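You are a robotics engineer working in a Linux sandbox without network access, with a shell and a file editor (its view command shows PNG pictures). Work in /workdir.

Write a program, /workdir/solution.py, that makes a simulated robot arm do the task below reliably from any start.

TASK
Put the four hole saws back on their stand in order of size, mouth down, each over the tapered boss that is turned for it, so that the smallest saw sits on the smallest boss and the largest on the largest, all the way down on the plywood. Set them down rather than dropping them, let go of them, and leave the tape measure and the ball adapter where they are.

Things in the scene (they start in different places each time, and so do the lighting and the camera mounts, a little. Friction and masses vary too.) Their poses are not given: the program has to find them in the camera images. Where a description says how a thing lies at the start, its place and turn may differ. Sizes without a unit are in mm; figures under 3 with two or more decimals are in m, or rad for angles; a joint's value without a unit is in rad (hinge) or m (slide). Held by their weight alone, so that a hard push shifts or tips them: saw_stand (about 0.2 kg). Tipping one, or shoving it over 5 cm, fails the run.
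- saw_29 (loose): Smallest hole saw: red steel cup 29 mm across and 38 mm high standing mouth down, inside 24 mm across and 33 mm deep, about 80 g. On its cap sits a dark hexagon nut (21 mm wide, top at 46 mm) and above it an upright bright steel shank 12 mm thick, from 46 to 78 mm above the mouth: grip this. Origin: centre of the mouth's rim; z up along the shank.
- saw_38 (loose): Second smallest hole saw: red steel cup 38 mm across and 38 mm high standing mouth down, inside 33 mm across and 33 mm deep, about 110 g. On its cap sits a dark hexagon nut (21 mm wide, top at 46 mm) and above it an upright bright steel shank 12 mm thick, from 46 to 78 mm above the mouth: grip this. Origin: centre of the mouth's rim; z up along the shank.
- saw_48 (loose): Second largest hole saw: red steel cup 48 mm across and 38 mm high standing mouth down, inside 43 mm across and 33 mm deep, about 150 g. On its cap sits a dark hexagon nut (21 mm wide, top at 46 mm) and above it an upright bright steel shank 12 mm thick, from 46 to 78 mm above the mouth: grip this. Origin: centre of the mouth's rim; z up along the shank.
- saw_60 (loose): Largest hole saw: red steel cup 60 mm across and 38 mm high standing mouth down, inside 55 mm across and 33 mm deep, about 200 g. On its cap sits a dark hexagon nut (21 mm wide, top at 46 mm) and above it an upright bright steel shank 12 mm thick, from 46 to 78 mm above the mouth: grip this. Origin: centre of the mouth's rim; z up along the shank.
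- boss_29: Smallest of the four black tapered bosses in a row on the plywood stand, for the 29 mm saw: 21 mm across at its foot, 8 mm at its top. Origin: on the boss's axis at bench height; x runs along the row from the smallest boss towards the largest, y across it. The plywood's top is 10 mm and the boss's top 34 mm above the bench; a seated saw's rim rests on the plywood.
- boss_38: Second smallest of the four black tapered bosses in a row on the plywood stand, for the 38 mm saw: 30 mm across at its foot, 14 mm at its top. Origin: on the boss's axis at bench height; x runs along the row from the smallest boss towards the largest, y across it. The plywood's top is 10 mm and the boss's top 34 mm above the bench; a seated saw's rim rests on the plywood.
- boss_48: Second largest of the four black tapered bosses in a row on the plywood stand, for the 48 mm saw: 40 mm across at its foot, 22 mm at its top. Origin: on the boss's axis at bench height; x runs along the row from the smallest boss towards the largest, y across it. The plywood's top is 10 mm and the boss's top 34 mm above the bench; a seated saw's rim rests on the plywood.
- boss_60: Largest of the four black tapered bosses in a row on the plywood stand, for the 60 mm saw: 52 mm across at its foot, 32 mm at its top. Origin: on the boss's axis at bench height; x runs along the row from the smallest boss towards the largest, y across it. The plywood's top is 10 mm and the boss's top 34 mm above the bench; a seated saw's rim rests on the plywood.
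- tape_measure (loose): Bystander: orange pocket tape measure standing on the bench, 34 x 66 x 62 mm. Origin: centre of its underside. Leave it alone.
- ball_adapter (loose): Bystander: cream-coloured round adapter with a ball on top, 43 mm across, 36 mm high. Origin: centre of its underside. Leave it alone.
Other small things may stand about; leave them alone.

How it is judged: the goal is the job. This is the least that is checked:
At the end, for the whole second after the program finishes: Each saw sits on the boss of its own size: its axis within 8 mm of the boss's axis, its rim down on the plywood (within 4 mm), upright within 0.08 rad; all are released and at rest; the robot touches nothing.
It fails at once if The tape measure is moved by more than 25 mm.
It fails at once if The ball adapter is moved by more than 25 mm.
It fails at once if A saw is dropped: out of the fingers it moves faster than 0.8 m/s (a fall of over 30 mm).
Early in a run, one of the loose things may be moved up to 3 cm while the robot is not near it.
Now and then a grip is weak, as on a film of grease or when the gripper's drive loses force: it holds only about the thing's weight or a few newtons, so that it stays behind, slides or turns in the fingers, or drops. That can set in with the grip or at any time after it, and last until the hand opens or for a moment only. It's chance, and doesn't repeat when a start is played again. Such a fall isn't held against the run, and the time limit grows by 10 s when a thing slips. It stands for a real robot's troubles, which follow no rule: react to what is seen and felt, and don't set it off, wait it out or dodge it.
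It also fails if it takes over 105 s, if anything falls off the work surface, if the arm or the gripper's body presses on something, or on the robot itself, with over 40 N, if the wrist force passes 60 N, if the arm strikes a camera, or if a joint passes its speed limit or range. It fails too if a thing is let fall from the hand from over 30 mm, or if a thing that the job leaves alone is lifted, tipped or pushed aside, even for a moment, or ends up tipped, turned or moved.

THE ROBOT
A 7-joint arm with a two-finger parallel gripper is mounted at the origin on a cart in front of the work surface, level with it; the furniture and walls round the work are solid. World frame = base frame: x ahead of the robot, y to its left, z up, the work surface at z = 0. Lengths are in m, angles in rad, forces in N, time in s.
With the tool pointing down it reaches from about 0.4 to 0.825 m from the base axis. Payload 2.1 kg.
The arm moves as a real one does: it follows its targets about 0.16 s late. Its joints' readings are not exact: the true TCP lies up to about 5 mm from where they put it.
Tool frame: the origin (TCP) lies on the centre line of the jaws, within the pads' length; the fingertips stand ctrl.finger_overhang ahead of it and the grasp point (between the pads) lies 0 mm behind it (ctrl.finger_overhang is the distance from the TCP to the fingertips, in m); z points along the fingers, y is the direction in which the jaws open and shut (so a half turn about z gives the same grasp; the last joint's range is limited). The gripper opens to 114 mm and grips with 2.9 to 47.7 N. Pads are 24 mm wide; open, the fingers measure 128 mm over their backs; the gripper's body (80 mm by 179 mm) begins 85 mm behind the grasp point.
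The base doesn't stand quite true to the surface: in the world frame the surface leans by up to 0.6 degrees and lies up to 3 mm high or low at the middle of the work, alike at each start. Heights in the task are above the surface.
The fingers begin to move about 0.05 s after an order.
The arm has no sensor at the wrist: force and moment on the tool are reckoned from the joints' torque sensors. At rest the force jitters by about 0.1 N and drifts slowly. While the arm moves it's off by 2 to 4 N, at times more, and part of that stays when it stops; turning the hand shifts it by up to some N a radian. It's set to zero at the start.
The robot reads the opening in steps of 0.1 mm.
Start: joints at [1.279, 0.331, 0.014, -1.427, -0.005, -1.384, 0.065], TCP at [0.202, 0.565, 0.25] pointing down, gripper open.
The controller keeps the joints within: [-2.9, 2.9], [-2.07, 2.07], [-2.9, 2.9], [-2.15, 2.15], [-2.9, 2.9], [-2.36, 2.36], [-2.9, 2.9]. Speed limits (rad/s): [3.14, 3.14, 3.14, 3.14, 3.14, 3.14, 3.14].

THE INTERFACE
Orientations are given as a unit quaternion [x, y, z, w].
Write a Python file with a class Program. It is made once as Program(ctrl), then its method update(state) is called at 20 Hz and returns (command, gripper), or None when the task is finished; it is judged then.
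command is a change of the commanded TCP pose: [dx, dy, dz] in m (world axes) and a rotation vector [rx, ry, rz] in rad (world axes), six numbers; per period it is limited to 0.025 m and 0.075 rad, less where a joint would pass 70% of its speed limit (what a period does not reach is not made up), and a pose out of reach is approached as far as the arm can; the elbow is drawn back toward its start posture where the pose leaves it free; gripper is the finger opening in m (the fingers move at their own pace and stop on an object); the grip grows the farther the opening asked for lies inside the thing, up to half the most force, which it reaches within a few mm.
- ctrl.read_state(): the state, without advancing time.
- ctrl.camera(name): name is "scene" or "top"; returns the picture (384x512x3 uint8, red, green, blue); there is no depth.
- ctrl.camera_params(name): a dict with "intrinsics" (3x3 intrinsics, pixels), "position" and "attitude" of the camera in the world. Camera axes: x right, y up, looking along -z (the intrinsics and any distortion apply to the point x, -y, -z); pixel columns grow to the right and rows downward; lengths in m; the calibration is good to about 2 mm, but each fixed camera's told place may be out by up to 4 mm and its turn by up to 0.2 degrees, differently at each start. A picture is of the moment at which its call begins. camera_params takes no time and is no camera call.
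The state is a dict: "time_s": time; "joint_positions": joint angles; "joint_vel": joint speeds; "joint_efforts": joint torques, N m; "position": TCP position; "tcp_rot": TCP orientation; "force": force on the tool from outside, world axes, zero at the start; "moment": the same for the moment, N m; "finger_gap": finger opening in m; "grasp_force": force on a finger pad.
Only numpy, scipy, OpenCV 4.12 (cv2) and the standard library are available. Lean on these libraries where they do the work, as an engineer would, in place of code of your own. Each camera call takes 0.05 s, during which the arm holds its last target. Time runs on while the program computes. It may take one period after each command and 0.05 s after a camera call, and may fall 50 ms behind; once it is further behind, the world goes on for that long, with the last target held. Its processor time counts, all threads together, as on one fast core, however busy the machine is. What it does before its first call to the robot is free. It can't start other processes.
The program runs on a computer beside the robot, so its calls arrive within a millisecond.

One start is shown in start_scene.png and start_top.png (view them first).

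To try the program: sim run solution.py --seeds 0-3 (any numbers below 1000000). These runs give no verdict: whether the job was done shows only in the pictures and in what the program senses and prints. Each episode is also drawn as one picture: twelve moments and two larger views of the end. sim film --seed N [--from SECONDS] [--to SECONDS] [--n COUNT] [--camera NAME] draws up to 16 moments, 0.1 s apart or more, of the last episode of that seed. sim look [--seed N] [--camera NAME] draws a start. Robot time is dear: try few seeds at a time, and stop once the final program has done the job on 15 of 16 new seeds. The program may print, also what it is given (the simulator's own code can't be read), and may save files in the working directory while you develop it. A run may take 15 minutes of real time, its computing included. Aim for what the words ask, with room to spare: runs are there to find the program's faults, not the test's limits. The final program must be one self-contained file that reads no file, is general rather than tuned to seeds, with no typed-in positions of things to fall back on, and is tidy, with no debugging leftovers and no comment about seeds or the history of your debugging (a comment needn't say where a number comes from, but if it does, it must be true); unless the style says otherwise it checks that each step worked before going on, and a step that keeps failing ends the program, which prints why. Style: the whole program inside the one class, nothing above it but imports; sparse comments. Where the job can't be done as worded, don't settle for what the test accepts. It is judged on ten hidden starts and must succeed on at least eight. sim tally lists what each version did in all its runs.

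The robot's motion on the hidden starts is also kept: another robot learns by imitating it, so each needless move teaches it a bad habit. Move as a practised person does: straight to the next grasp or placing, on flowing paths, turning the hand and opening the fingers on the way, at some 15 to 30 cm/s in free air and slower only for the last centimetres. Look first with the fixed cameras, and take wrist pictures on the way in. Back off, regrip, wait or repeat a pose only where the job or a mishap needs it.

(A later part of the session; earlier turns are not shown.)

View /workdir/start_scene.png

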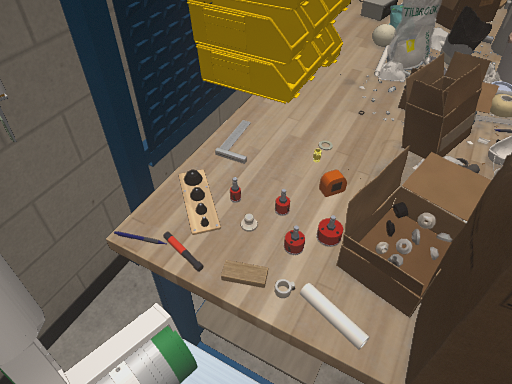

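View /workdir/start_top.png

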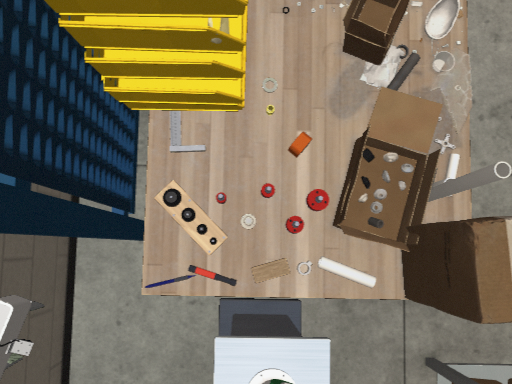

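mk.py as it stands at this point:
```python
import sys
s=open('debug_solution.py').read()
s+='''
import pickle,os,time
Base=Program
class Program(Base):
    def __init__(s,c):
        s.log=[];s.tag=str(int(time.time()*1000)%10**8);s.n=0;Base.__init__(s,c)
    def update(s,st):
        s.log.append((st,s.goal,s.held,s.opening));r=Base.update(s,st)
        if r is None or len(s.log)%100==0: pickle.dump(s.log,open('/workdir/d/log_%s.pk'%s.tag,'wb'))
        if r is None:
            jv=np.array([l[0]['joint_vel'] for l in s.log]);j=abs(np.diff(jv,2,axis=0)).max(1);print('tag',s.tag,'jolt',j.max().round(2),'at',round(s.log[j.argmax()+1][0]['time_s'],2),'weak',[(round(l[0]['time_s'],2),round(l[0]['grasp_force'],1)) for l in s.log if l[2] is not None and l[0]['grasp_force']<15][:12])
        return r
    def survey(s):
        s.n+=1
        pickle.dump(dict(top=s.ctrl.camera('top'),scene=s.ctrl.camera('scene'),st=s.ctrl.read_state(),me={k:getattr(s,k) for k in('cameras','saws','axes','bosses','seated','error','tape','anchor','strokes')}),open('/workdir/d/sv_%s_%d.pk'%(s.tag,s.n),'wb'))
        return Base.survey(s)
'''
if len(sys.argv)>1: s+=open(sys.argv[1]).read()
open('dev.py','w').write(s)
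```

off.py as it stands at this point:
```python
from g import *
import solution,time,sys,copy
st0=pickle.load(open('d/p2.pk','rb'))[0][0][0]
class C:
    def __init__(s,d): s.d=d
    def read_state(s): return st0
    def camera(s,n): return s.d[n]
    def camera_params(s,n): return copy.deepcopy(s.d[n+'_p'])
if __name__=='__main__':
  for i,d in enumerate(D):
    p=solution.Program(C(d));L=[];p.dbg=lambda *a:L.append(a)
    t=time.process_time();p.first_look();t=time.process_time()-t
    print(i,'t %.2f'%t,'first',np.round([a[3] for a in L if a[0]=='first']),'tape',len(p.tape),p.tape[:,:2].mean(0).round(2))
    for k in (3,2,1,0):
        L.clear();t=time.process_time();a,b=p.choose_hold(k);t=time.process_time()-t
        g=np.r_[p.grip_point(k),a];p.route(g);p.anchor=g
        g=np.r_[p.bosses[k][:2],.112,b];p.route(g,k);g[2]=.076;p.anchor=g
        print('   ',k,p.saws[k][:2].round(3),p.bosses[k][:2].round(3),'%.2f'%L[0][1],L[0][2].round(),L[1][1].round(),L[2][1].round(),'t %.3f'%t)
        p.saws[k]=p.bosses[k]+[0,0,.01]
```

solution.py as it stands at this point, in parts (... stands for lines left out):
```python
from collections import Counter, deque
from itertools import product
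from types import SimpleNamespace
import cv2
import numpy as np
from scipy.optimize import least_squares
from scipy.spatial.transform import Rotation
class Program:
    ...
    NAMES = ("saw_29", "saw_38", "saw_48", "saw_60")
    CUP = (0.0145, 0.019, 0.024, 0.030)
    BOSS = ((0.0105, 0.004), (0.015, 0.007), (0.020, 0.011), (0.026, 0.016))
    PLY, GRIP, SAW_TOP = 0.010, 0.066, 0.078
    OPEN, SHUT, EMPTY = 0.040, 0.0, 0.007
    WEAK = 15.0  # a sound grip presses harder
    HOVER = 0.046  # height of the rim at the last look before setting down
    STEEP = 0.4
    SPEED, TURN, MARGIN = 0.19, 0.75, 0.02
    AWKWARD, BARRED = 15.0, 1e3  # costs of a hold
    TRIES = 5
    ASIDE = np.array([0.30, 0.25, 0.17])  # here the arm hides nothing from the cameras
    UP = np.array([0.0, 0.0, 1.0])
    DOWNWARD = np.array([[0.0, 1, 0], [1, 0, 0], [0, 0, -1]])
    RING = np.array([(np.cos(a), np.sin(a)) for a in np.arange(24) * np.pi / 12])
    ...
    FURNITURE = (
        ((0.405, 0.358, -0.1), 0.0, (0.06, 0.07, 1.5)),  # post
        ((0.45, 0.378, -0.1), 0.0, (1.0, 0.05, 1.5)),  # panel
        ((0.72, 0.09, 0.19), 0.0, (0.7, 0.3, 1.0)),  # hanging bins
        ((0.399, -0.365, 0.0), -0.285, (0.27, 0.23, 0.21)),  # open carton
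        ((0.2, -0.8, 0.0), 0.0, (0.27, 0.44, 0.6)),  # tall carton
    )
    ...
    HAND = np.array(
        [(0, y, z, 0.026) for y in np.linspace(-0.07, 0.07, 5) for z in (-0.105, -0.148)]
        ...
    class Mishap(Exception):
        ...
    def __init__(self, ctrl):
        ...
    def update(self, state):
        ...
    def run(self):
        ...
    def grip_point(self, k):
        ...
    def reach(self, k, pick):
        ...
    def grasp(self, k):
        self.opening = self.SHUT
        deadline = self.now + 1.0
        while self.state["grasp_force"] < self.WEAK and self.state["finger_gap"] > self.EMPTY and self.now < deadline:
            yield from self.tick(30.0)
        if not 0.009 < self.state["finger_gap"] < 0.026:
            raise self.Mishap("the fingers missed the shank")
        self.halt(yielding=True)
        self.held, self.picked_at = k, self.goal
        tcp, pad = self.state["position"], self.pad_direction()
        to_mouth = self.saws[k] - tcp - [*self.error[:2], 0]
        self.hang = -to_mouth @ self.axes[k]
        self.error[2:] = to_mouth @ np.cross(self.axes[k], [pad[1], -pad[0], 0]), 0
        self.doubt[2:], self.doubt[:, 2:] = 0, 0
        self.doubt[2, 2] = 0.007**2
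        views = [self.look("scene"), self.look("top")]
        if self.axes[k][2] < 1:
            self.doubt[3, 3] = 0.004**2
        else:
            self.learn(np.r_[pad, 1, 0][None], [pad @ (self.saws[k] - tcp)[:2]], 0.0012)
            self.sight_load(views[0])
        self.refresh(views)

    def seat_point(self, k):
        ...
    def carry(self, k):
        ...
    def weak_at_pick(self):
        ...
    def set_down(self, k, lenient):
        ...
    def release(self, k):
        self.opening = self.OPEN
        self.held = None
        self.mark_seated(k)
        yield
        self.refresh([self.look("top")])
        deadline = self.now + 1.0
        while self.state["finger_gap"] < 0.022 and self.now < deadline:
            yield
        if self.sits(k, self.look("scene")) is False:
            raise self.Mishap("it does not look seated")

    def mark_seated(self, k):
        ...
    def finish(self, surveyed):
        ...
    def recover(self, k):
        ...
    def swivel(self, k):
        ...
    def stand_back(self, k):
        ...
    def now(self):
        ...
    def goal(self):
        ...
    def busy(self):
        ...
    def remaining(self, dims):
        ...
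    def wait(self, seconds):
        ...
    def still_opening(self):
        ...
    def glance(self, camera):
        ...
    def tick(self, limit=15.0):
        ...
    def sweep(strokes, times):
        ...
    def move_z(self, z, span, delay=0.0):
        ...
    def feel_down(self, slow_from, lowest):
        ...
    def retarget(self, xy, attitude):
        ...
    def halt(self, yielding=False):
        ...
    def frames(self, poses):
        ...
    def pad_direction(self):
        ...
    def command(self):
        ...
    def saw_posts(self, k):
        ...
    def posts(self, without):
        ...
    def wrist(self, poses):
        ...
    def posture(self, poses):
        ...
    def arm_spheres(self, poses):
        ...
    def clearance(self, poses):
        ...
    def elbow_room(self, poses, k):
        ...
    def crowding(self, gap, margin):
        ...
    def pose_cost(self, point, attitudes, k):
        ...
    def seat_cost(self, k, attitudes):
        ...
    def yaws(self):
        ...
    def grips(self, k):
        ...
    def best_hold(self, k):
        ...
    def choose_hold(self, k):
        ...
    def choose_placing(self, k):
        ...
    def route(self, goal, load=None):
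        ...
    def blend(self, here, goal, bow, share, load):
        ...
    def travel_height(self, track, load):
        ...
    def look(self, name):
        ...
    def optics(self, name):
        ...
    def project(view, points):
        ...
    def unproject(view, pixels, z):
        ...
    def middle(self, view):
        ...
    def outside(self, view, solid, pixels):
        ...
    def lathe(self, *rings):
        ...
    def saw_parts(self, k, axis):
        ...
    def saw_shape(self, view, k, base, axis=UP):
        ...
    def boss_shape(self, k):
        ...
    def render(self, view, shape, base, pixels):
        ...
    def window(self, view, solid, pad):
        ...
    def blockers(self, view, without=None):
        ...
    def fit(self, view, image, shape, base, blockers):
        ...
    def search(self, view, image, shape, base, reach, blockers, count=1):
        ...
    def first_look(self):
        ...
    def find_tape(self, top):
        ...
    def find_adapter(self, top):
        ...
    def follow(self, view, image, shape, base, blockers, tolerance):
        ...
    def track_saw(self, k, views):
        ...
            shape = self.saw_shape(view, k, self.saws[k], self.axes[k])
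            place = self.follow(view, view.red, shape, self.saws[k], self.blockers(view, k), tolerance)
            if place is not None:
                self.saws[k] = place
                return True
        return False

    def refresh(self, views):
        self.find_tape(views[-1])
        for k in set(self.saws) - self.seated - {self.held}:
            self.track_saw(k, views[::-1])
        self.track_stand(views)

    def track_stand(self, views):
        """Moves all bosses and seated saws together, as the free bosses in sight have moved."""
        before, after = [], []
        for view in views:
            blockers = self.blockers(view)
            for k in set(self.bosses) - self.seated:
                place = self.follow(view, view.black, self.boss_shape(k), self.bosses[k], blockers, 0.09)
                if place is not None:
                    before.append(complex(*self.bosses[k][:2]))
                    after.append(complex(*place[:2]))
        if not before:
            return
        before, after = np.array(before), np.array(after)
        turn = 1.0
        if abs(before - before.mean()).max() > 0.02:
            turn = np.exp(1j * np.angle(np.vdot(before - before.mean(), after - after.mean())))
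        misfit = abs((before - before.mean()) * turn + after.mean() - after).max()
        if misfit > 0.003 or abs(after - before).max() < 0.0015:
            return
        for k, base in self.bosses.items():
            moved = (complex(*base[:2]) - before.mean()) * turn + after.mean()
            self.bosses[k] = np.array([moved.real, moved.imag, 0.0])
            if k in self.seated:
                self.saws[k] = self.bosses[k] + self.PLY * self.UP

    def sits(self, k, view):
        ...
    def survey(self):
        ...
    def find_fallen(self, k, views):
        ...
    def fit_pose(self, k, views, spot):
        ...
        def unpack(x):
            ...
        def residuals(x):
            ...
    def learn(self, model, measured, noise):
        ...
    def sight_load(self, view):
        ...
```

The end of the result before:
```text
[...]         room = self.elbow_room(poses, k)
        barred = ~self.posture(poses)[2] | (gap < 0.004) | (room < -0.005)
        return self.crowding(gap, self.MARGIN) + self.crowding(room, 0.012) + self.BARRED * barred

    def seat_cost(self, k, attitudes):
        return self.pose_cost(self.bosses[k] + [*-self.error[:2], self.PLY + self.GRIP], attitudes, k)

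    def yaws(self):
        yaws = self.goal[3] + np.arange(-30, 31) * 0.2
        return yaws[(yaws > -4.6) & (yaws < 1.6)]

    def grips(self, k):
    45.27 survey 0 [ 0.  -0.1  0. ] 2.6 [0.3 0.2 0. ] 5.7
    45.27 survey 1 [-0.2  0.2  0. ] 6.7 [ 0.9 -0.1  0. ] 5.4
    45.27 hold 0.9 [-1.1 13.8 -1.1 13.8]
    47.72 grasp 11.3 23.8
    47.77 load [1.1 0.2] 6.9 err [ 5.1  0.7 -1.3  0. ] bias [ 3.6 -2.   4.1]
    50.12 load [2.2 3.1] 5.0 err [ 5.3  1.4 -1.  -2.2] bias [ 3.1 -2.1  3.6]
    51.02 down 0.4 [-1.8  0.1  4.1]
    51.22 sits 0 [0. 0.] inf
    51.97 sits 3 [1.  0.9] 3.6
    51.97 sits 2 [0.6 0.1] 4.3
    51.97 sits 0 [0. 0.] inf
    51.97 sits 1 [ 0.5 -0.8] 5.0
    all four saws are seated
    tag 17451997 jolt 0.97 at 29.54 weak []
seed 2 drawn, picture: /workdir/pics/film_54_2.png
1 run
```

```bash
cd /workdir; grep -o "def [a-z_]*" solution.py | sort | uniq -d; grep -c "" solution.py; grep -c "^$" solution.py; sim run solution.py --seeds 2000-2007 > f1.txt; grep -v drawn f1.txt
```

```text
903
90
seed 2000: ran (26.1 s)
  peaks (forces smoothed over 0.04 s; joint_speed as a share of its limit): {'wrist_N': 10.71, 'joint_speed': 0.24}
  printed:
    all four saws are seated
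seed 2001: ran (27.72 s, 0.07 s of it while the program computed)
  peaks (forces smoothed over 0.04 s; joint_speed as a share of its limit): {'wrist_N': 8.32, 'joint_speed': 0.25}
  printed:
    9.7 s, saw_48: the grip is weak
    all four saws are seated
seed 2002: ran (27.01 s, 0.06 s of it while the program computed)
  peaks (forces smoothed over 0.04 s; joint_speed as a share of its limit): {'wrist_N': 12.67, 'joint_speed': 0.24}
  printed:
    all four saws are seated
seed 2003: ran (29.62 s, 0.07 s of it while the program computed)
  peaks (forces smoothed over 0.04 s; joint_speed as a share of its limit): {'wrist_N': 12.1, 'joint_speed': 0.35}
  printed:
    10.3 s, saw_48: the grip is weak
    all four saws are seated
seed 2004: ran (25.95 s, 0.05 s of it while the program computed)
  peaks (forces smoothed over 0.04 s; joint_speed as a share of its limit): {'wrist_N': 14.27, 'joint_speed': 0.26}
  printed:
    all four saws are seated
seed 2005: ran (28.68 s, 0.08 s of it while the program computed)
  peaks (forces smoothed over 0.04 s; joint_speed as a share of its limit): {'wrist_N': 7.47, 'joint_speed': 0.47}
  printed:
    all four saws are seated
seed 2006: ran (28.25 s, 0.05 s of it while the program computed)
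  peaks (forces smoothed over 0.04 s; joint_speed as a share of its limit): {'wrist_N': 9.45, 'joint_speed': 0.35}
  printed:
    12.2 s, saw_48: it does not look seated
    all four saws are seated
seed 2007: ran (28.42 s, 0.07 s of it while the program computed)
  peaks (forces smoothed over 0.04 s; joint_speed as a share of its limit): {'wrist_N': 9.9, 'joint_speed': 0.32}
  printed:
    22.3 s, saw_29: the grip is weak
    all four saws are seated
8 run
```

```bash
cd /workdir; cat > mont.py <<'E'
import sys,re,cv2,numpy as np
fs=re.findall(r'picture: (\S+)',open(sys.argv[1]).read())
ims=[]
for f in fs:
    im=cv2.imread(f);ims.append(cv2.resize(np.hstack([im[800:1020,150:420],im[810:1030,770:1040]]),None,fx=1.7,fy=1.7,interpolation=cv2.INTER_CUBIC))
cv2.imwrite('z.png',np.vstack([np.hstack(ims[i:i+2]) for i in range(0,len(ims),2)]))
E
python3 mont.py f1.txt; python3 mk.py; sim run dev.py --seeds 2006 | grep -v -e track -e first | sed -n 1,45p
```

View /workdir/z.png

```text
seed 2006: ran (28.4 s, 0.05 s of it while the program computed)
  peaks (forces smoothed over 0.04 s; joint_speed as a share of its limit): {'wrist_N': 12.25, 'joint_speed': 0.35}
  printed:
    0.05 shift [-6.8  1.3  0. ] 8
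    0.05 hold 0.0 [-19.5   0.  -19.5   0. ]
    4.95 grasp 11.3 23.9
    5.00 load [ 6.3 -1.4] 4.0 err [ 5.8 -1.9  0.1  0. ] bias [ 2.5 -1.8  1.7]
    5.00 stand 8 (-0.1-0.2j) -0.1 0.9
    6.45 load [1.4 0.4] 2.6 err [ 6.2 -2.   0.2 -1. ] bias [ 2.1 -1.8  4.7]
    6.45 stand 4 (-0.1-0.2j) 0.0 0.5
    7.35 down 0.4 [-2.7 -0.6  5.5]
    7.40 stand 1 -0j 0.0 0.0
    7.55 sits 3 [1.4 0.1] 3.0
    7.55 hold 0.0 [-19.5   0.  -19.5   0. ]
    9.55 grasp 11.3 23.8
    9.60 load [0.9 0.2] 4.1 err [ 6.7 -2.   0.2  0. ] bias [ 3.2 -2.5  3.7]
    9.60 stand 5 (-0-0.2j) -0.2 0.4
    11.00 load [ 0.7 -0.7] 4.3 err [ 7.1 -2.4  0.  -0.2] bias [ 0.6 -2.6  3.2]
    11.00 stand 3 (0.3-0.2j) 0.4 0.4
    11.95 down 0.1 [-0.1  0.7  6.7]
    12.00 stand 1 (15.4-1.1j) 0.0 0.0
    12.15 sits 2 [-14.9   2.1] 11.4
    12.2 s, saw_48: it does not look seated
    14.60 adapter [ 434.8 -100.9    0. ] 1.4
    14.60 stand 4 (-15.1+0.7j) 0.1 0.4
    14.60 survey 3 [0.5 0.1 0. ] 2.5 [-0.4 -0.2  0. ] 3.5
    14.60 survey 2 [-0.   1.1  0. ] 3.4 [-0.  -0.1  0. ] 5.7
    14.60 survey 1 [0.1 0.  0. ] 1.5 [-1.   0.2  0. ] 4.9
    14.60 survey 0 [ 0. -0.  0.] 2.2 [0.2 0.5 0. ] 5.5
    14.60 hold 0.0 [-19.5   0.  -19.5   0. ]
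    17.65 grasp 11.3 23.9
    17.70 load [-0.   0.6] 4.4 err [ 7.  -2.3 -0.1  0. ] bias [ 2.9 -1.7  3.4]
    17.70 stand 4 (-0.1+0.3j) -0.4 0.3
    19.80 load [1.6 1.6] 5.2 err [ 7.3 -1.9  0.2 -1.5] bias [ 2.7 -2.1  4.1]
    19.80 stand 2 (0.1+0.2j) -0.1 0.2
    20.70 down 0.3 [-0.8 -0.5  5.9]
    20.90 sits 1 [1.  0.9] 6.6
    20.90 hold 0.3 [3.4 0.  3.4 0. ]
    23.05 grasp 11.3 23.8
    23.10 load [-0.1  0.5] 6.1 err [ 7.3 -1.9 -0.1  0. ] bias [ 3.1 -2.5  3.6]
    23.10 stand 2 (-0.1+0.4j) 0.0 0.1
    25.15 load [0.9 1.2] 6.1 err [ 7.5 -1.5  0.  -0.9] bias [ 2.6 -2.1  3.2]
    25.15 stand 1 (0.3+0.4j) 0.0 0.0
    26.10 down 0.3 [-1.1 -0.3  8.9]
    26.30 sits 0 [1.2 0.9] 8.5
```

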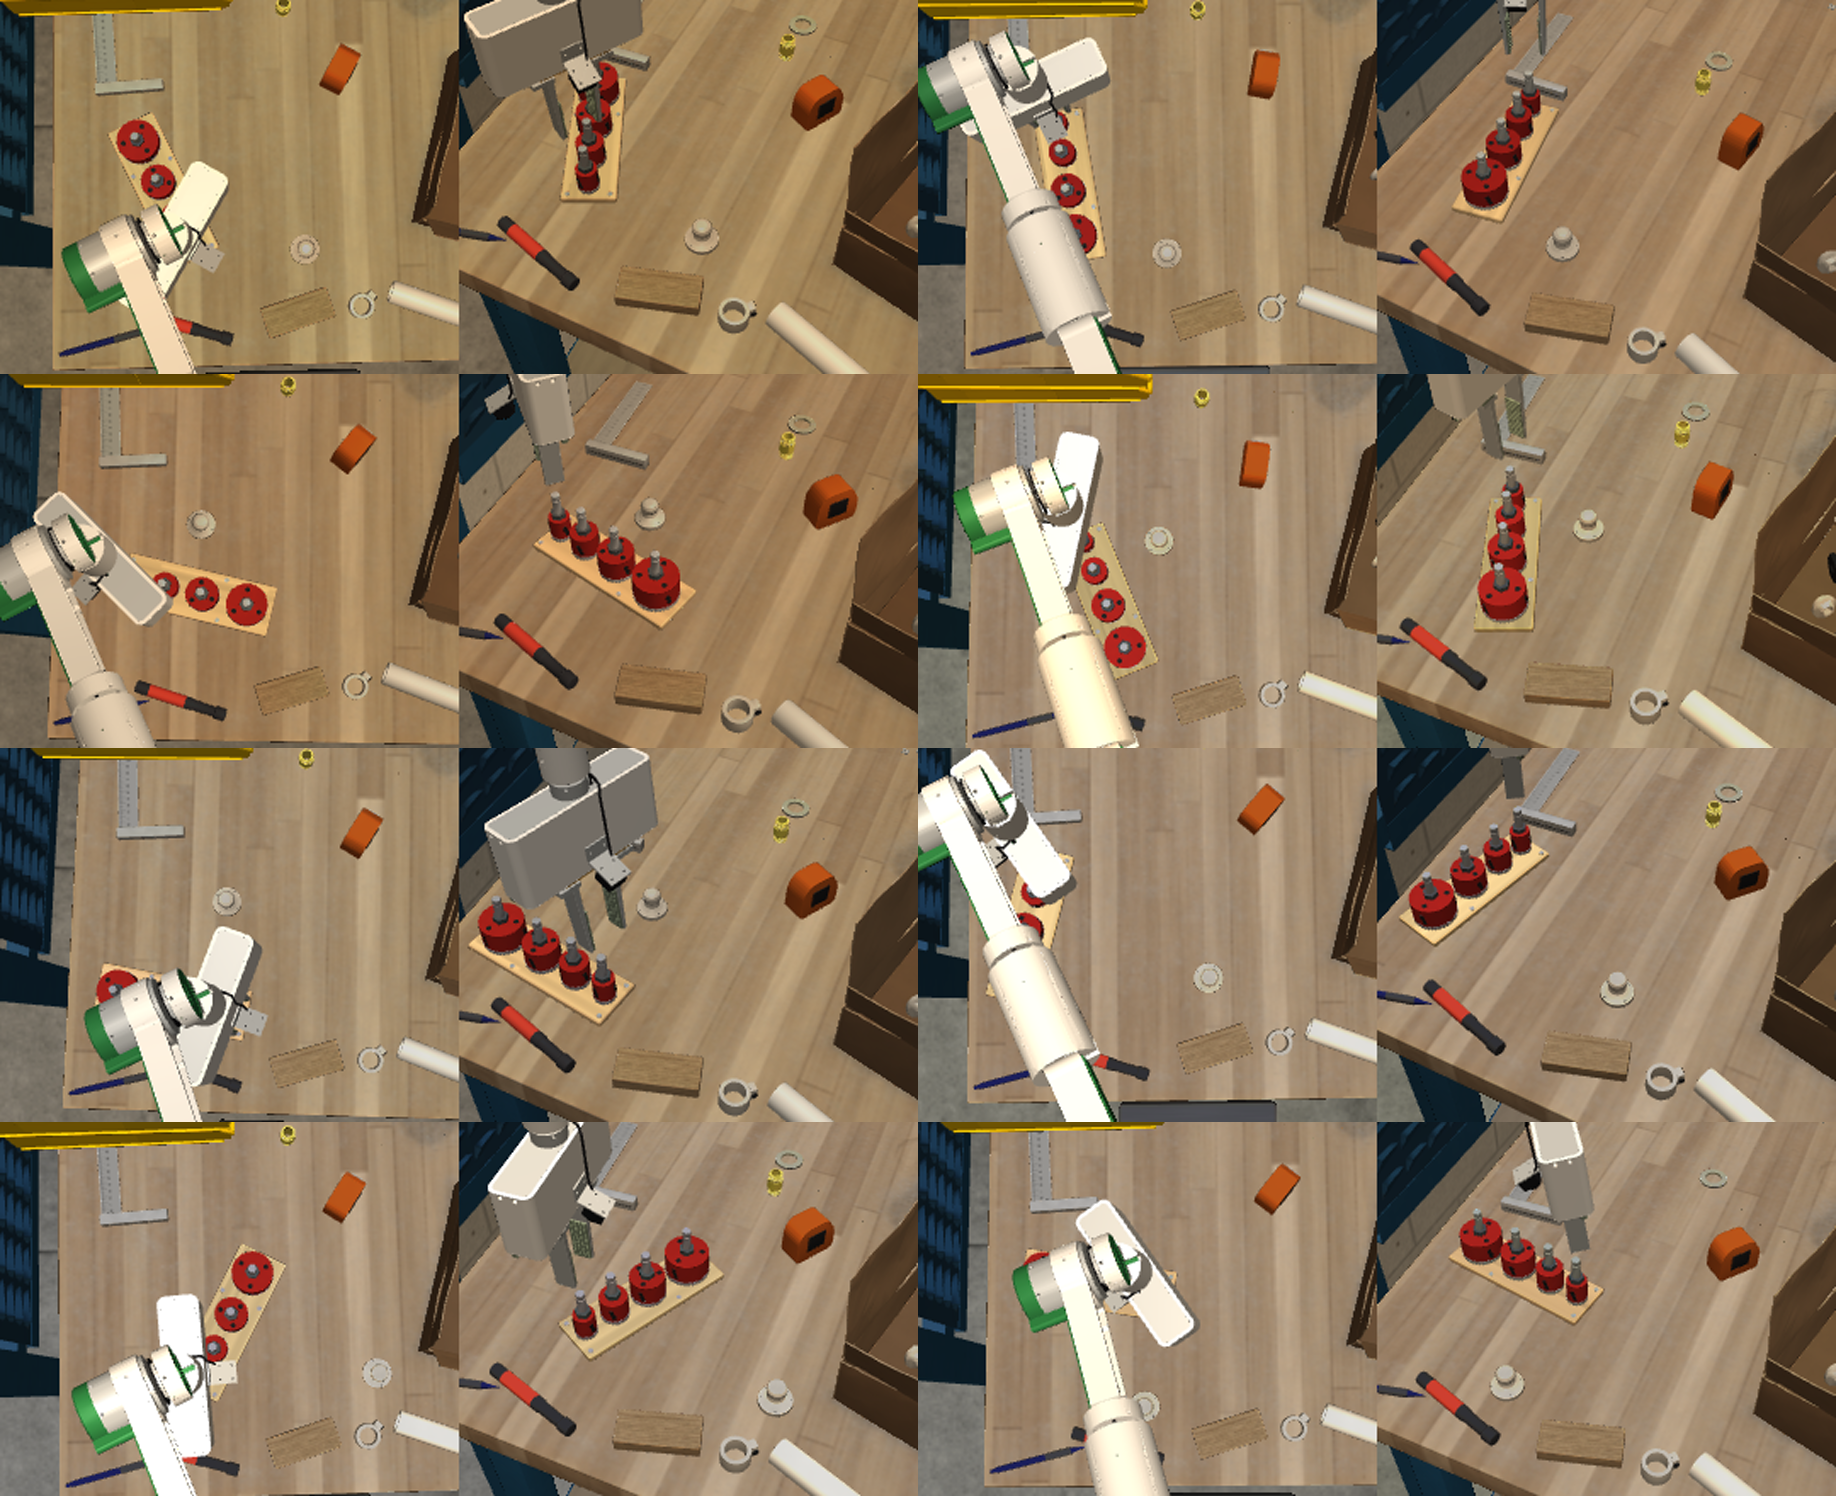

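```bash
cd /workdir; python3 - <<'E'
exec(open('ed.py').read())
between("        if not before:\n","        for k, base in self.bosses.items():\n            moved",'''        before, after = np.array(before), np.array(after)
        while len(before):
            arms = before - before.mean()
            turn = np.exp(1j * np.angle(np.vdot(arms, after - after.mean()))) if abs(arms).max() > 0.02 else 1.0
            misfit = abs(arms * turn + after.mean() - after)
            if misfit.max() < 0.003:
                break
            before, after = np.delete([before, after], misfit.argmax(), axis=1)
        shift = abs(after - before).max(initial=0)
        # One sighting alone may be a dark gap in the arm.
        if shift < 0.0015 or (shift > 0.005 and len(before) < 2):
            return
''')
rep('''        self.refresh([self.look("top")])
''','''        self.track_loose([self.look("top")])
''')
rep("        self.refresh(views)\n","        self.track_loose(views)\n        self.track_stand(views)\n")
rep("    def refresh(self, views):","    def track_loose(self, views):")
rep("            self.track_saw(k, views[::-1])\n        self.track_stand(views)\n","            self.track_saw(k, views[::-1])\n")
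save()
E
sim film --seed 2007 --from 0 --to 0.2 --n 2; sim run solution.py --seeds 2006,0 | grep -v drawn;  sim run solution.py --seeds 3000-3007 > f1.txt; grep -v -e drawn -e printed f1.txt; python3 mont.py f1.txt; ls -t pics/part* | head -1
```

View /workdir/z.png

```text
picture: /workdir/pics/part_2_2007.png
seed 2006: ran (25.05 s, 0.05 s of it while the program computed)
  peaks (forces smoothed over 0.04 s; joint_speed as a share of its limit): {'wrist_N': 10.49, 'joint_speed': 0.35}
  printed:
    all four saws are seated
seed 0: ran (28.5 s)
  peaks (forces smoothed over 0.04 s; joint_speed as a share of its limit): {'wrist_N': 9.64, 'joint_speed': 0.26}
  printed:
    9.7 s, saw_48: the grip is weak
    all four saws are seated
2 run
seed 3000: ran (29.22 s, 0.07 s of it while the program computed)
  peaks (forces smoothed over 0.04 s; joint_speed as a share of its limit): {'wrist_N': 8.42, 'joint_speed': 0.39}
    all four saws are seated
seed 3001: ran (26.73 s, 0.08 s of it while the program computed)
  peaks (forces smoothed over 0.04 s; joint_speed as a share of its limit): {'wrist_N': 9.77, 'joint_speed': 0.28}
    all four saws are seated
seed 3002: ran (30.1 s, 0.1 s of it while the program computed)
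  peaks (forces smoothed over 0.04 s; joint_speed as a share of its limit): {'wrist_N': 11.79, 'joint_speed': 0.46}
    all four saws are seated
seed 3003: ran (25.83 s, 0.08 s of it while the program computed)
  peaks (forces smoothed over 0.04 s; joint_speed as a share of its limit): {'wrist_N': 11.64, 'joint_speed': 0.41}
    all four saws are seated
seed 3004: ran (26.06 s, 0.11 s of it while the program computed)
  peaks (forces smoothed over 0.04 s; joint_speed as a share of its limit): {'wrist_N': 10.88, 'joint_speed': 0.3}
    all four saws are seated
seed 3005: ran (26.1 s)
  peaks (forces smoothed over 0.04 s; joint_speed as a share of its limit): {'wrist_N': 9.3, 'joint_speed': 0.25}
    all four saws are seated
seed 3006: ran (27.8 s, 0.05 s of it while the program computed)
  peaks (forces smoothed over 0.04 s; joint_speed as a share of its limit): {'wrist_N': 8.97, 'joint_speed': 0.41}
    all four saws are seated
seed 3007: ran (26.97 s, 0.07 s of it while the program computed)
  peaks (forces smoothed over 0.04 s; joint_speed as a share of its limit): {'wrist_N': 12.7, 'joint_speed': 0.48}
    all four saws are seated
8 run
pics/part_2_2007.png
```

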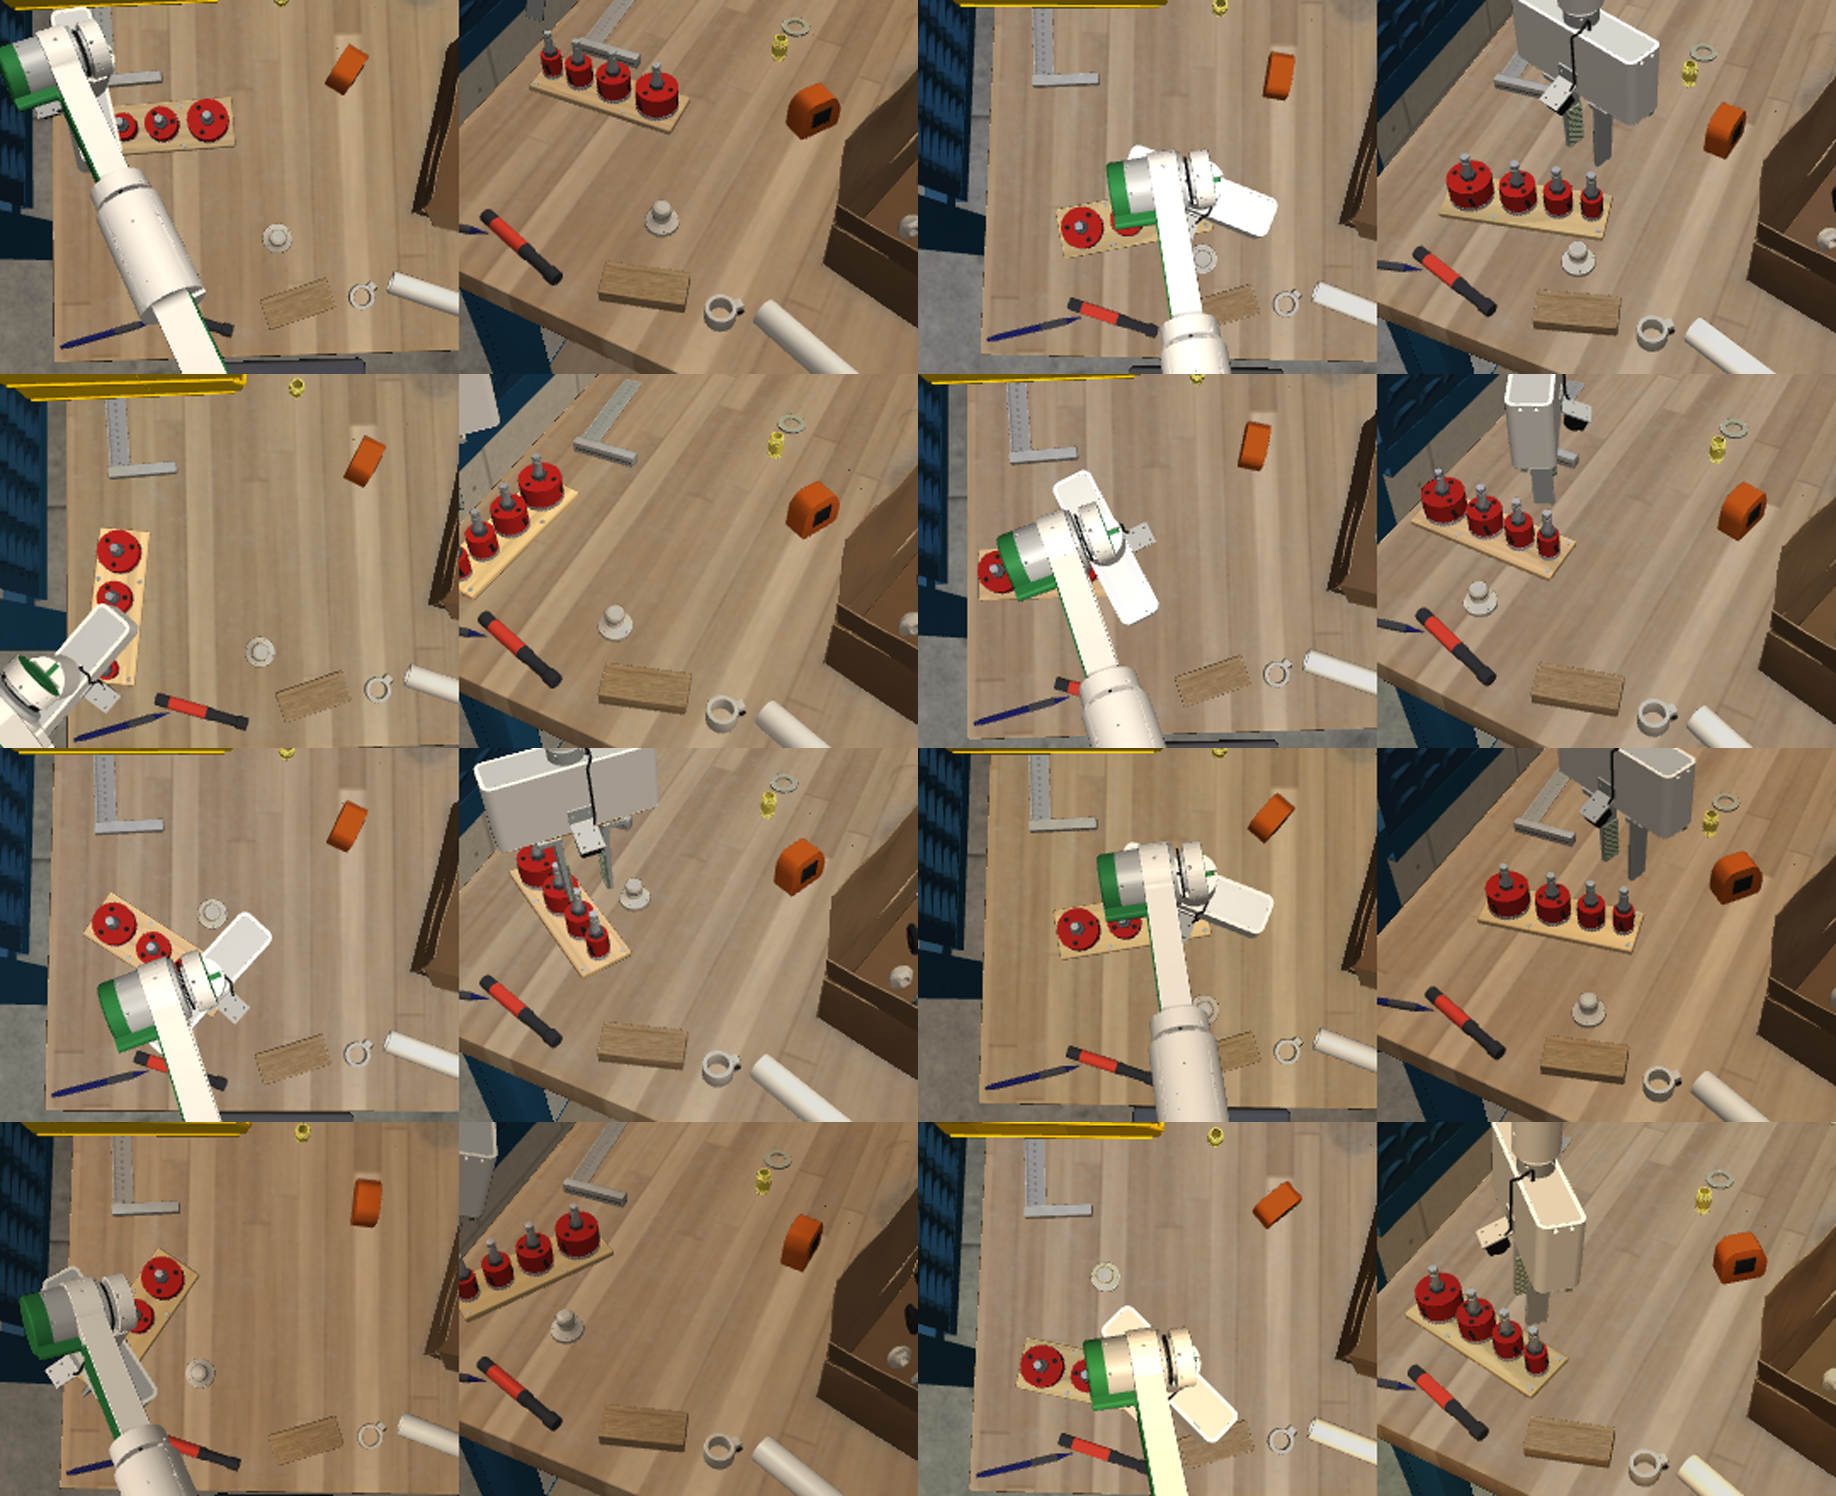

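```bash
cd /workdir; cat > sweep.py <<'E'
from off import *
rng=np.random.default_rng(1);p0=solution.Program(C(D[0]));p0.first_look();res=[]
for n in range(400):
    p=solution.Program(C(D[0]));p.error[:2]=.004,-.001;p.tape=p0.tape
    while 1:
        s=np.array([rng.uniform(.40,.73),rng.uniform(-.16,.14),0])
        if (s[:2]-[.48,-.15])@[.28,.96]>.028 and np.linalg.norm(p.tape[:,:2]-s[:2],axis=1).min()>.03:break
    b=np.array([rng.uniform(.35,.66),rng.uniform(.08,.33),0])
    p.saws={0:s};p.axes={0:p.UP};p.bosses={0:b};gap=[]
    try:
        c,a,pl=p.best_hold(0);p.choose_hold(0)
        for g,l in((np.r_[p.grip_point(0),a],None),(np.r_[b[:2]-p.error[:2],.112,pl],0)):
            st=p.route(g,l);P=p.goal+p.sweep(st,np.linspace(0,8,200));gap+=[p.clearance(P).min(),(~p.posture(P)[2]).sum()];p.anchor=g
        res.append([*s[:2],*b[:2],c,*gap])
    except p.Mishap as e: print('FAIL',s[:2].round(3),b[:2].round(3),e)
r=np.array(res);np.set_printoptions(precision=3,suppress=True,linewidth=200)
m=np.minimum(r[:,5],r[:,7]);print(len(r),np.percentile(m,[0,2,5,25]));print(r[(m<.011)|(r[:,6]+r[:,8]>0)])
E
OMP_NUM_THREADS=1 python3 sweep.py; sed -i 's/im\[810:1030,770:1040\]/im[810:1030,730:1000]/' mont.py; sim run solution.py --seeds 3008-3015 > f2.txt; grep -v -e drawn -e printed f2.txt; (grep -e _3002 -e _3006 f1.txt; cat f2.txt) > f3.txt; python3 mont.py f3.txt
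```

View /workdir/z.png

View /workdir/pics/part_2_2007.png

```text
FAIL [0.721 0.114] [0.396 0.323] no hold on it is clear and within reach
FAIL [0.73  0.126] [0.557 0.156] no hold on it is clear and within reach
FAIL [0.725 0.111] [0.515 0.095] no hold on it is clear and within reach
FAIL [0.715 0.108] [0.488 0.187] no hold on it is clear and within reach
396 [0.008 0.014 0.016 0.02 ]
[[ 0.463  0.001  0.49   0.319  1.08   0.03  21.     0.021  0.   ]
 [ 0.471 -0.036  0.494  0.301  0.72   0.029  5.     0.027  0.   ]
 [ 0.673 -0.141  0.379  0.321  1.962  0.021  0.     0.016 24.   ]
 [ 0.444 -0.044  0.455  0.299  0.72   0.026 24.     0.026  0.   ]
 [ 0.43  -0.097  0.657  0.262  2.276  0.022 13.     0.013  0.   ]
 [ 0.508  0.123  0.649  0.328  7.053  0.026  0.     0.008  0.   ]
 [ 0.401 -0.096  0.586  0.12   0.66   0.021 27.     0.021  0.   ]
 [ 0.432 -0.006  0.595  0.33   0.92   0.031 13.     0.022  0.   ]
 [ 0.439 -0.003  0.598  0.303  0.82   0.031 17.     0.03   0.   ]
 [ 0.403 -0.062  0.639  0.278  1.6    0.029 22.     0.02   0.   ]
 [ 0.721  0.091  0.353  0.198  5.584  0.01   0.     0.01   0.   ]
 [ 0.402 -0.007  0.575  0.27   0.96   0.029  8.     0.03   0.   ]
 [ 0.404  0.032  0.422  0.319  1.38   0.034 21.     0.022  0.   ]
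 [ 0.432 -0.074  0.646  0.244  0.511  0.028  6.     0.019  0.   ]
 [ 0.469 -0.014  0.5    0.321  1.08   0.03  20.     0.022  0.   ]
 [ 0.415 -0.09   0.523  0.186  0.36   0.021  7.     0.021  0.   ]
 [ 0.435 -0.083  0.365  0.229  0.     0.021  4.     0.021  0.   ]
 [ 0.428 -0.05   0.487  0.229  0.     0.039  5.     0.027  0.   ]
 [ 0.498 -0.079  0.423  0.324  3.541  0.019 16.     0.015 16.   ]]
seed 3008: ran (28.18 s, 0.08 s of it while the program computed)
  peaks (forces smoothed over 0.04 s; joint_speed as a share of its limit): {'wrist_N': 11.14, 'joint_speed': 0.38}
    all four saws are seated
seed 3009: ran (27.85 s, 0.05 s of it while the program computed)
  peaks (forces smoothed over 0.04 s; joint_speed as a share of its limit): {'wrist_N': 10.57, 'joint_speed': 0.28}
    all four saws are seated
seed 3010: ran (32.75 s, 0.05 s of it while the program computed)
  peaks (forces smoothed over 0.04 s; joint_speed as a share of its limit): {'wrist_N': 8.11, 'joint_speed': 0.49}
    9.7 s, saw_48: the grip is weak
    all four saws are seated
seed 3011: ran (25.07 s, 0.07 s of it while the program computed)
  peaks (forces smoothed over 0.04 s; joint_speed as a share of its limit): {'wrist_N': 10.65, 'joint_speed': 0.28}
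    all four saws are seated
seed 3012: ran (30.51 s, 0.06 s of it while the program computed)
  peaks (forces smoothed over 0.04 s; joint_speed as a share of its limit): {'wrist_N': 9.2, 'joint_speed': 0.4}
    all four saws are seated
seed 3013: ran (30.75 s, 0.05 s of it while the program computed)
  peaks (forces smoothed over 0.04 s; joint_speed as a share of its limit): {'wrist_N': 13.92, 'joint_speed': 0.3}
    5.2 s, saw_60: the grip is weak
    all four saws are seated
seed 3014: ran (28.92 s, 0.07 s of it while the program computed)
  peaks (forces smoothed over 0.04 s; joint_speed as a share of its limit): {'wrist_N': 29.75, 'joint_speed': 0.31}
    14.7 s, saw_38: the grip is weak
    16.0 s, saw_38: the hand bumped into something
    all four saws are seated
seed 3015: ran (27.3 s, 0.05 s of it while the program computed)
  peaks (forces smoothed over 0.04 s; joint_speed as a share of its limit): {'wrist_N': 8.66, 'joint_speed': 0.24}
    all four saws are seated
8 run
```

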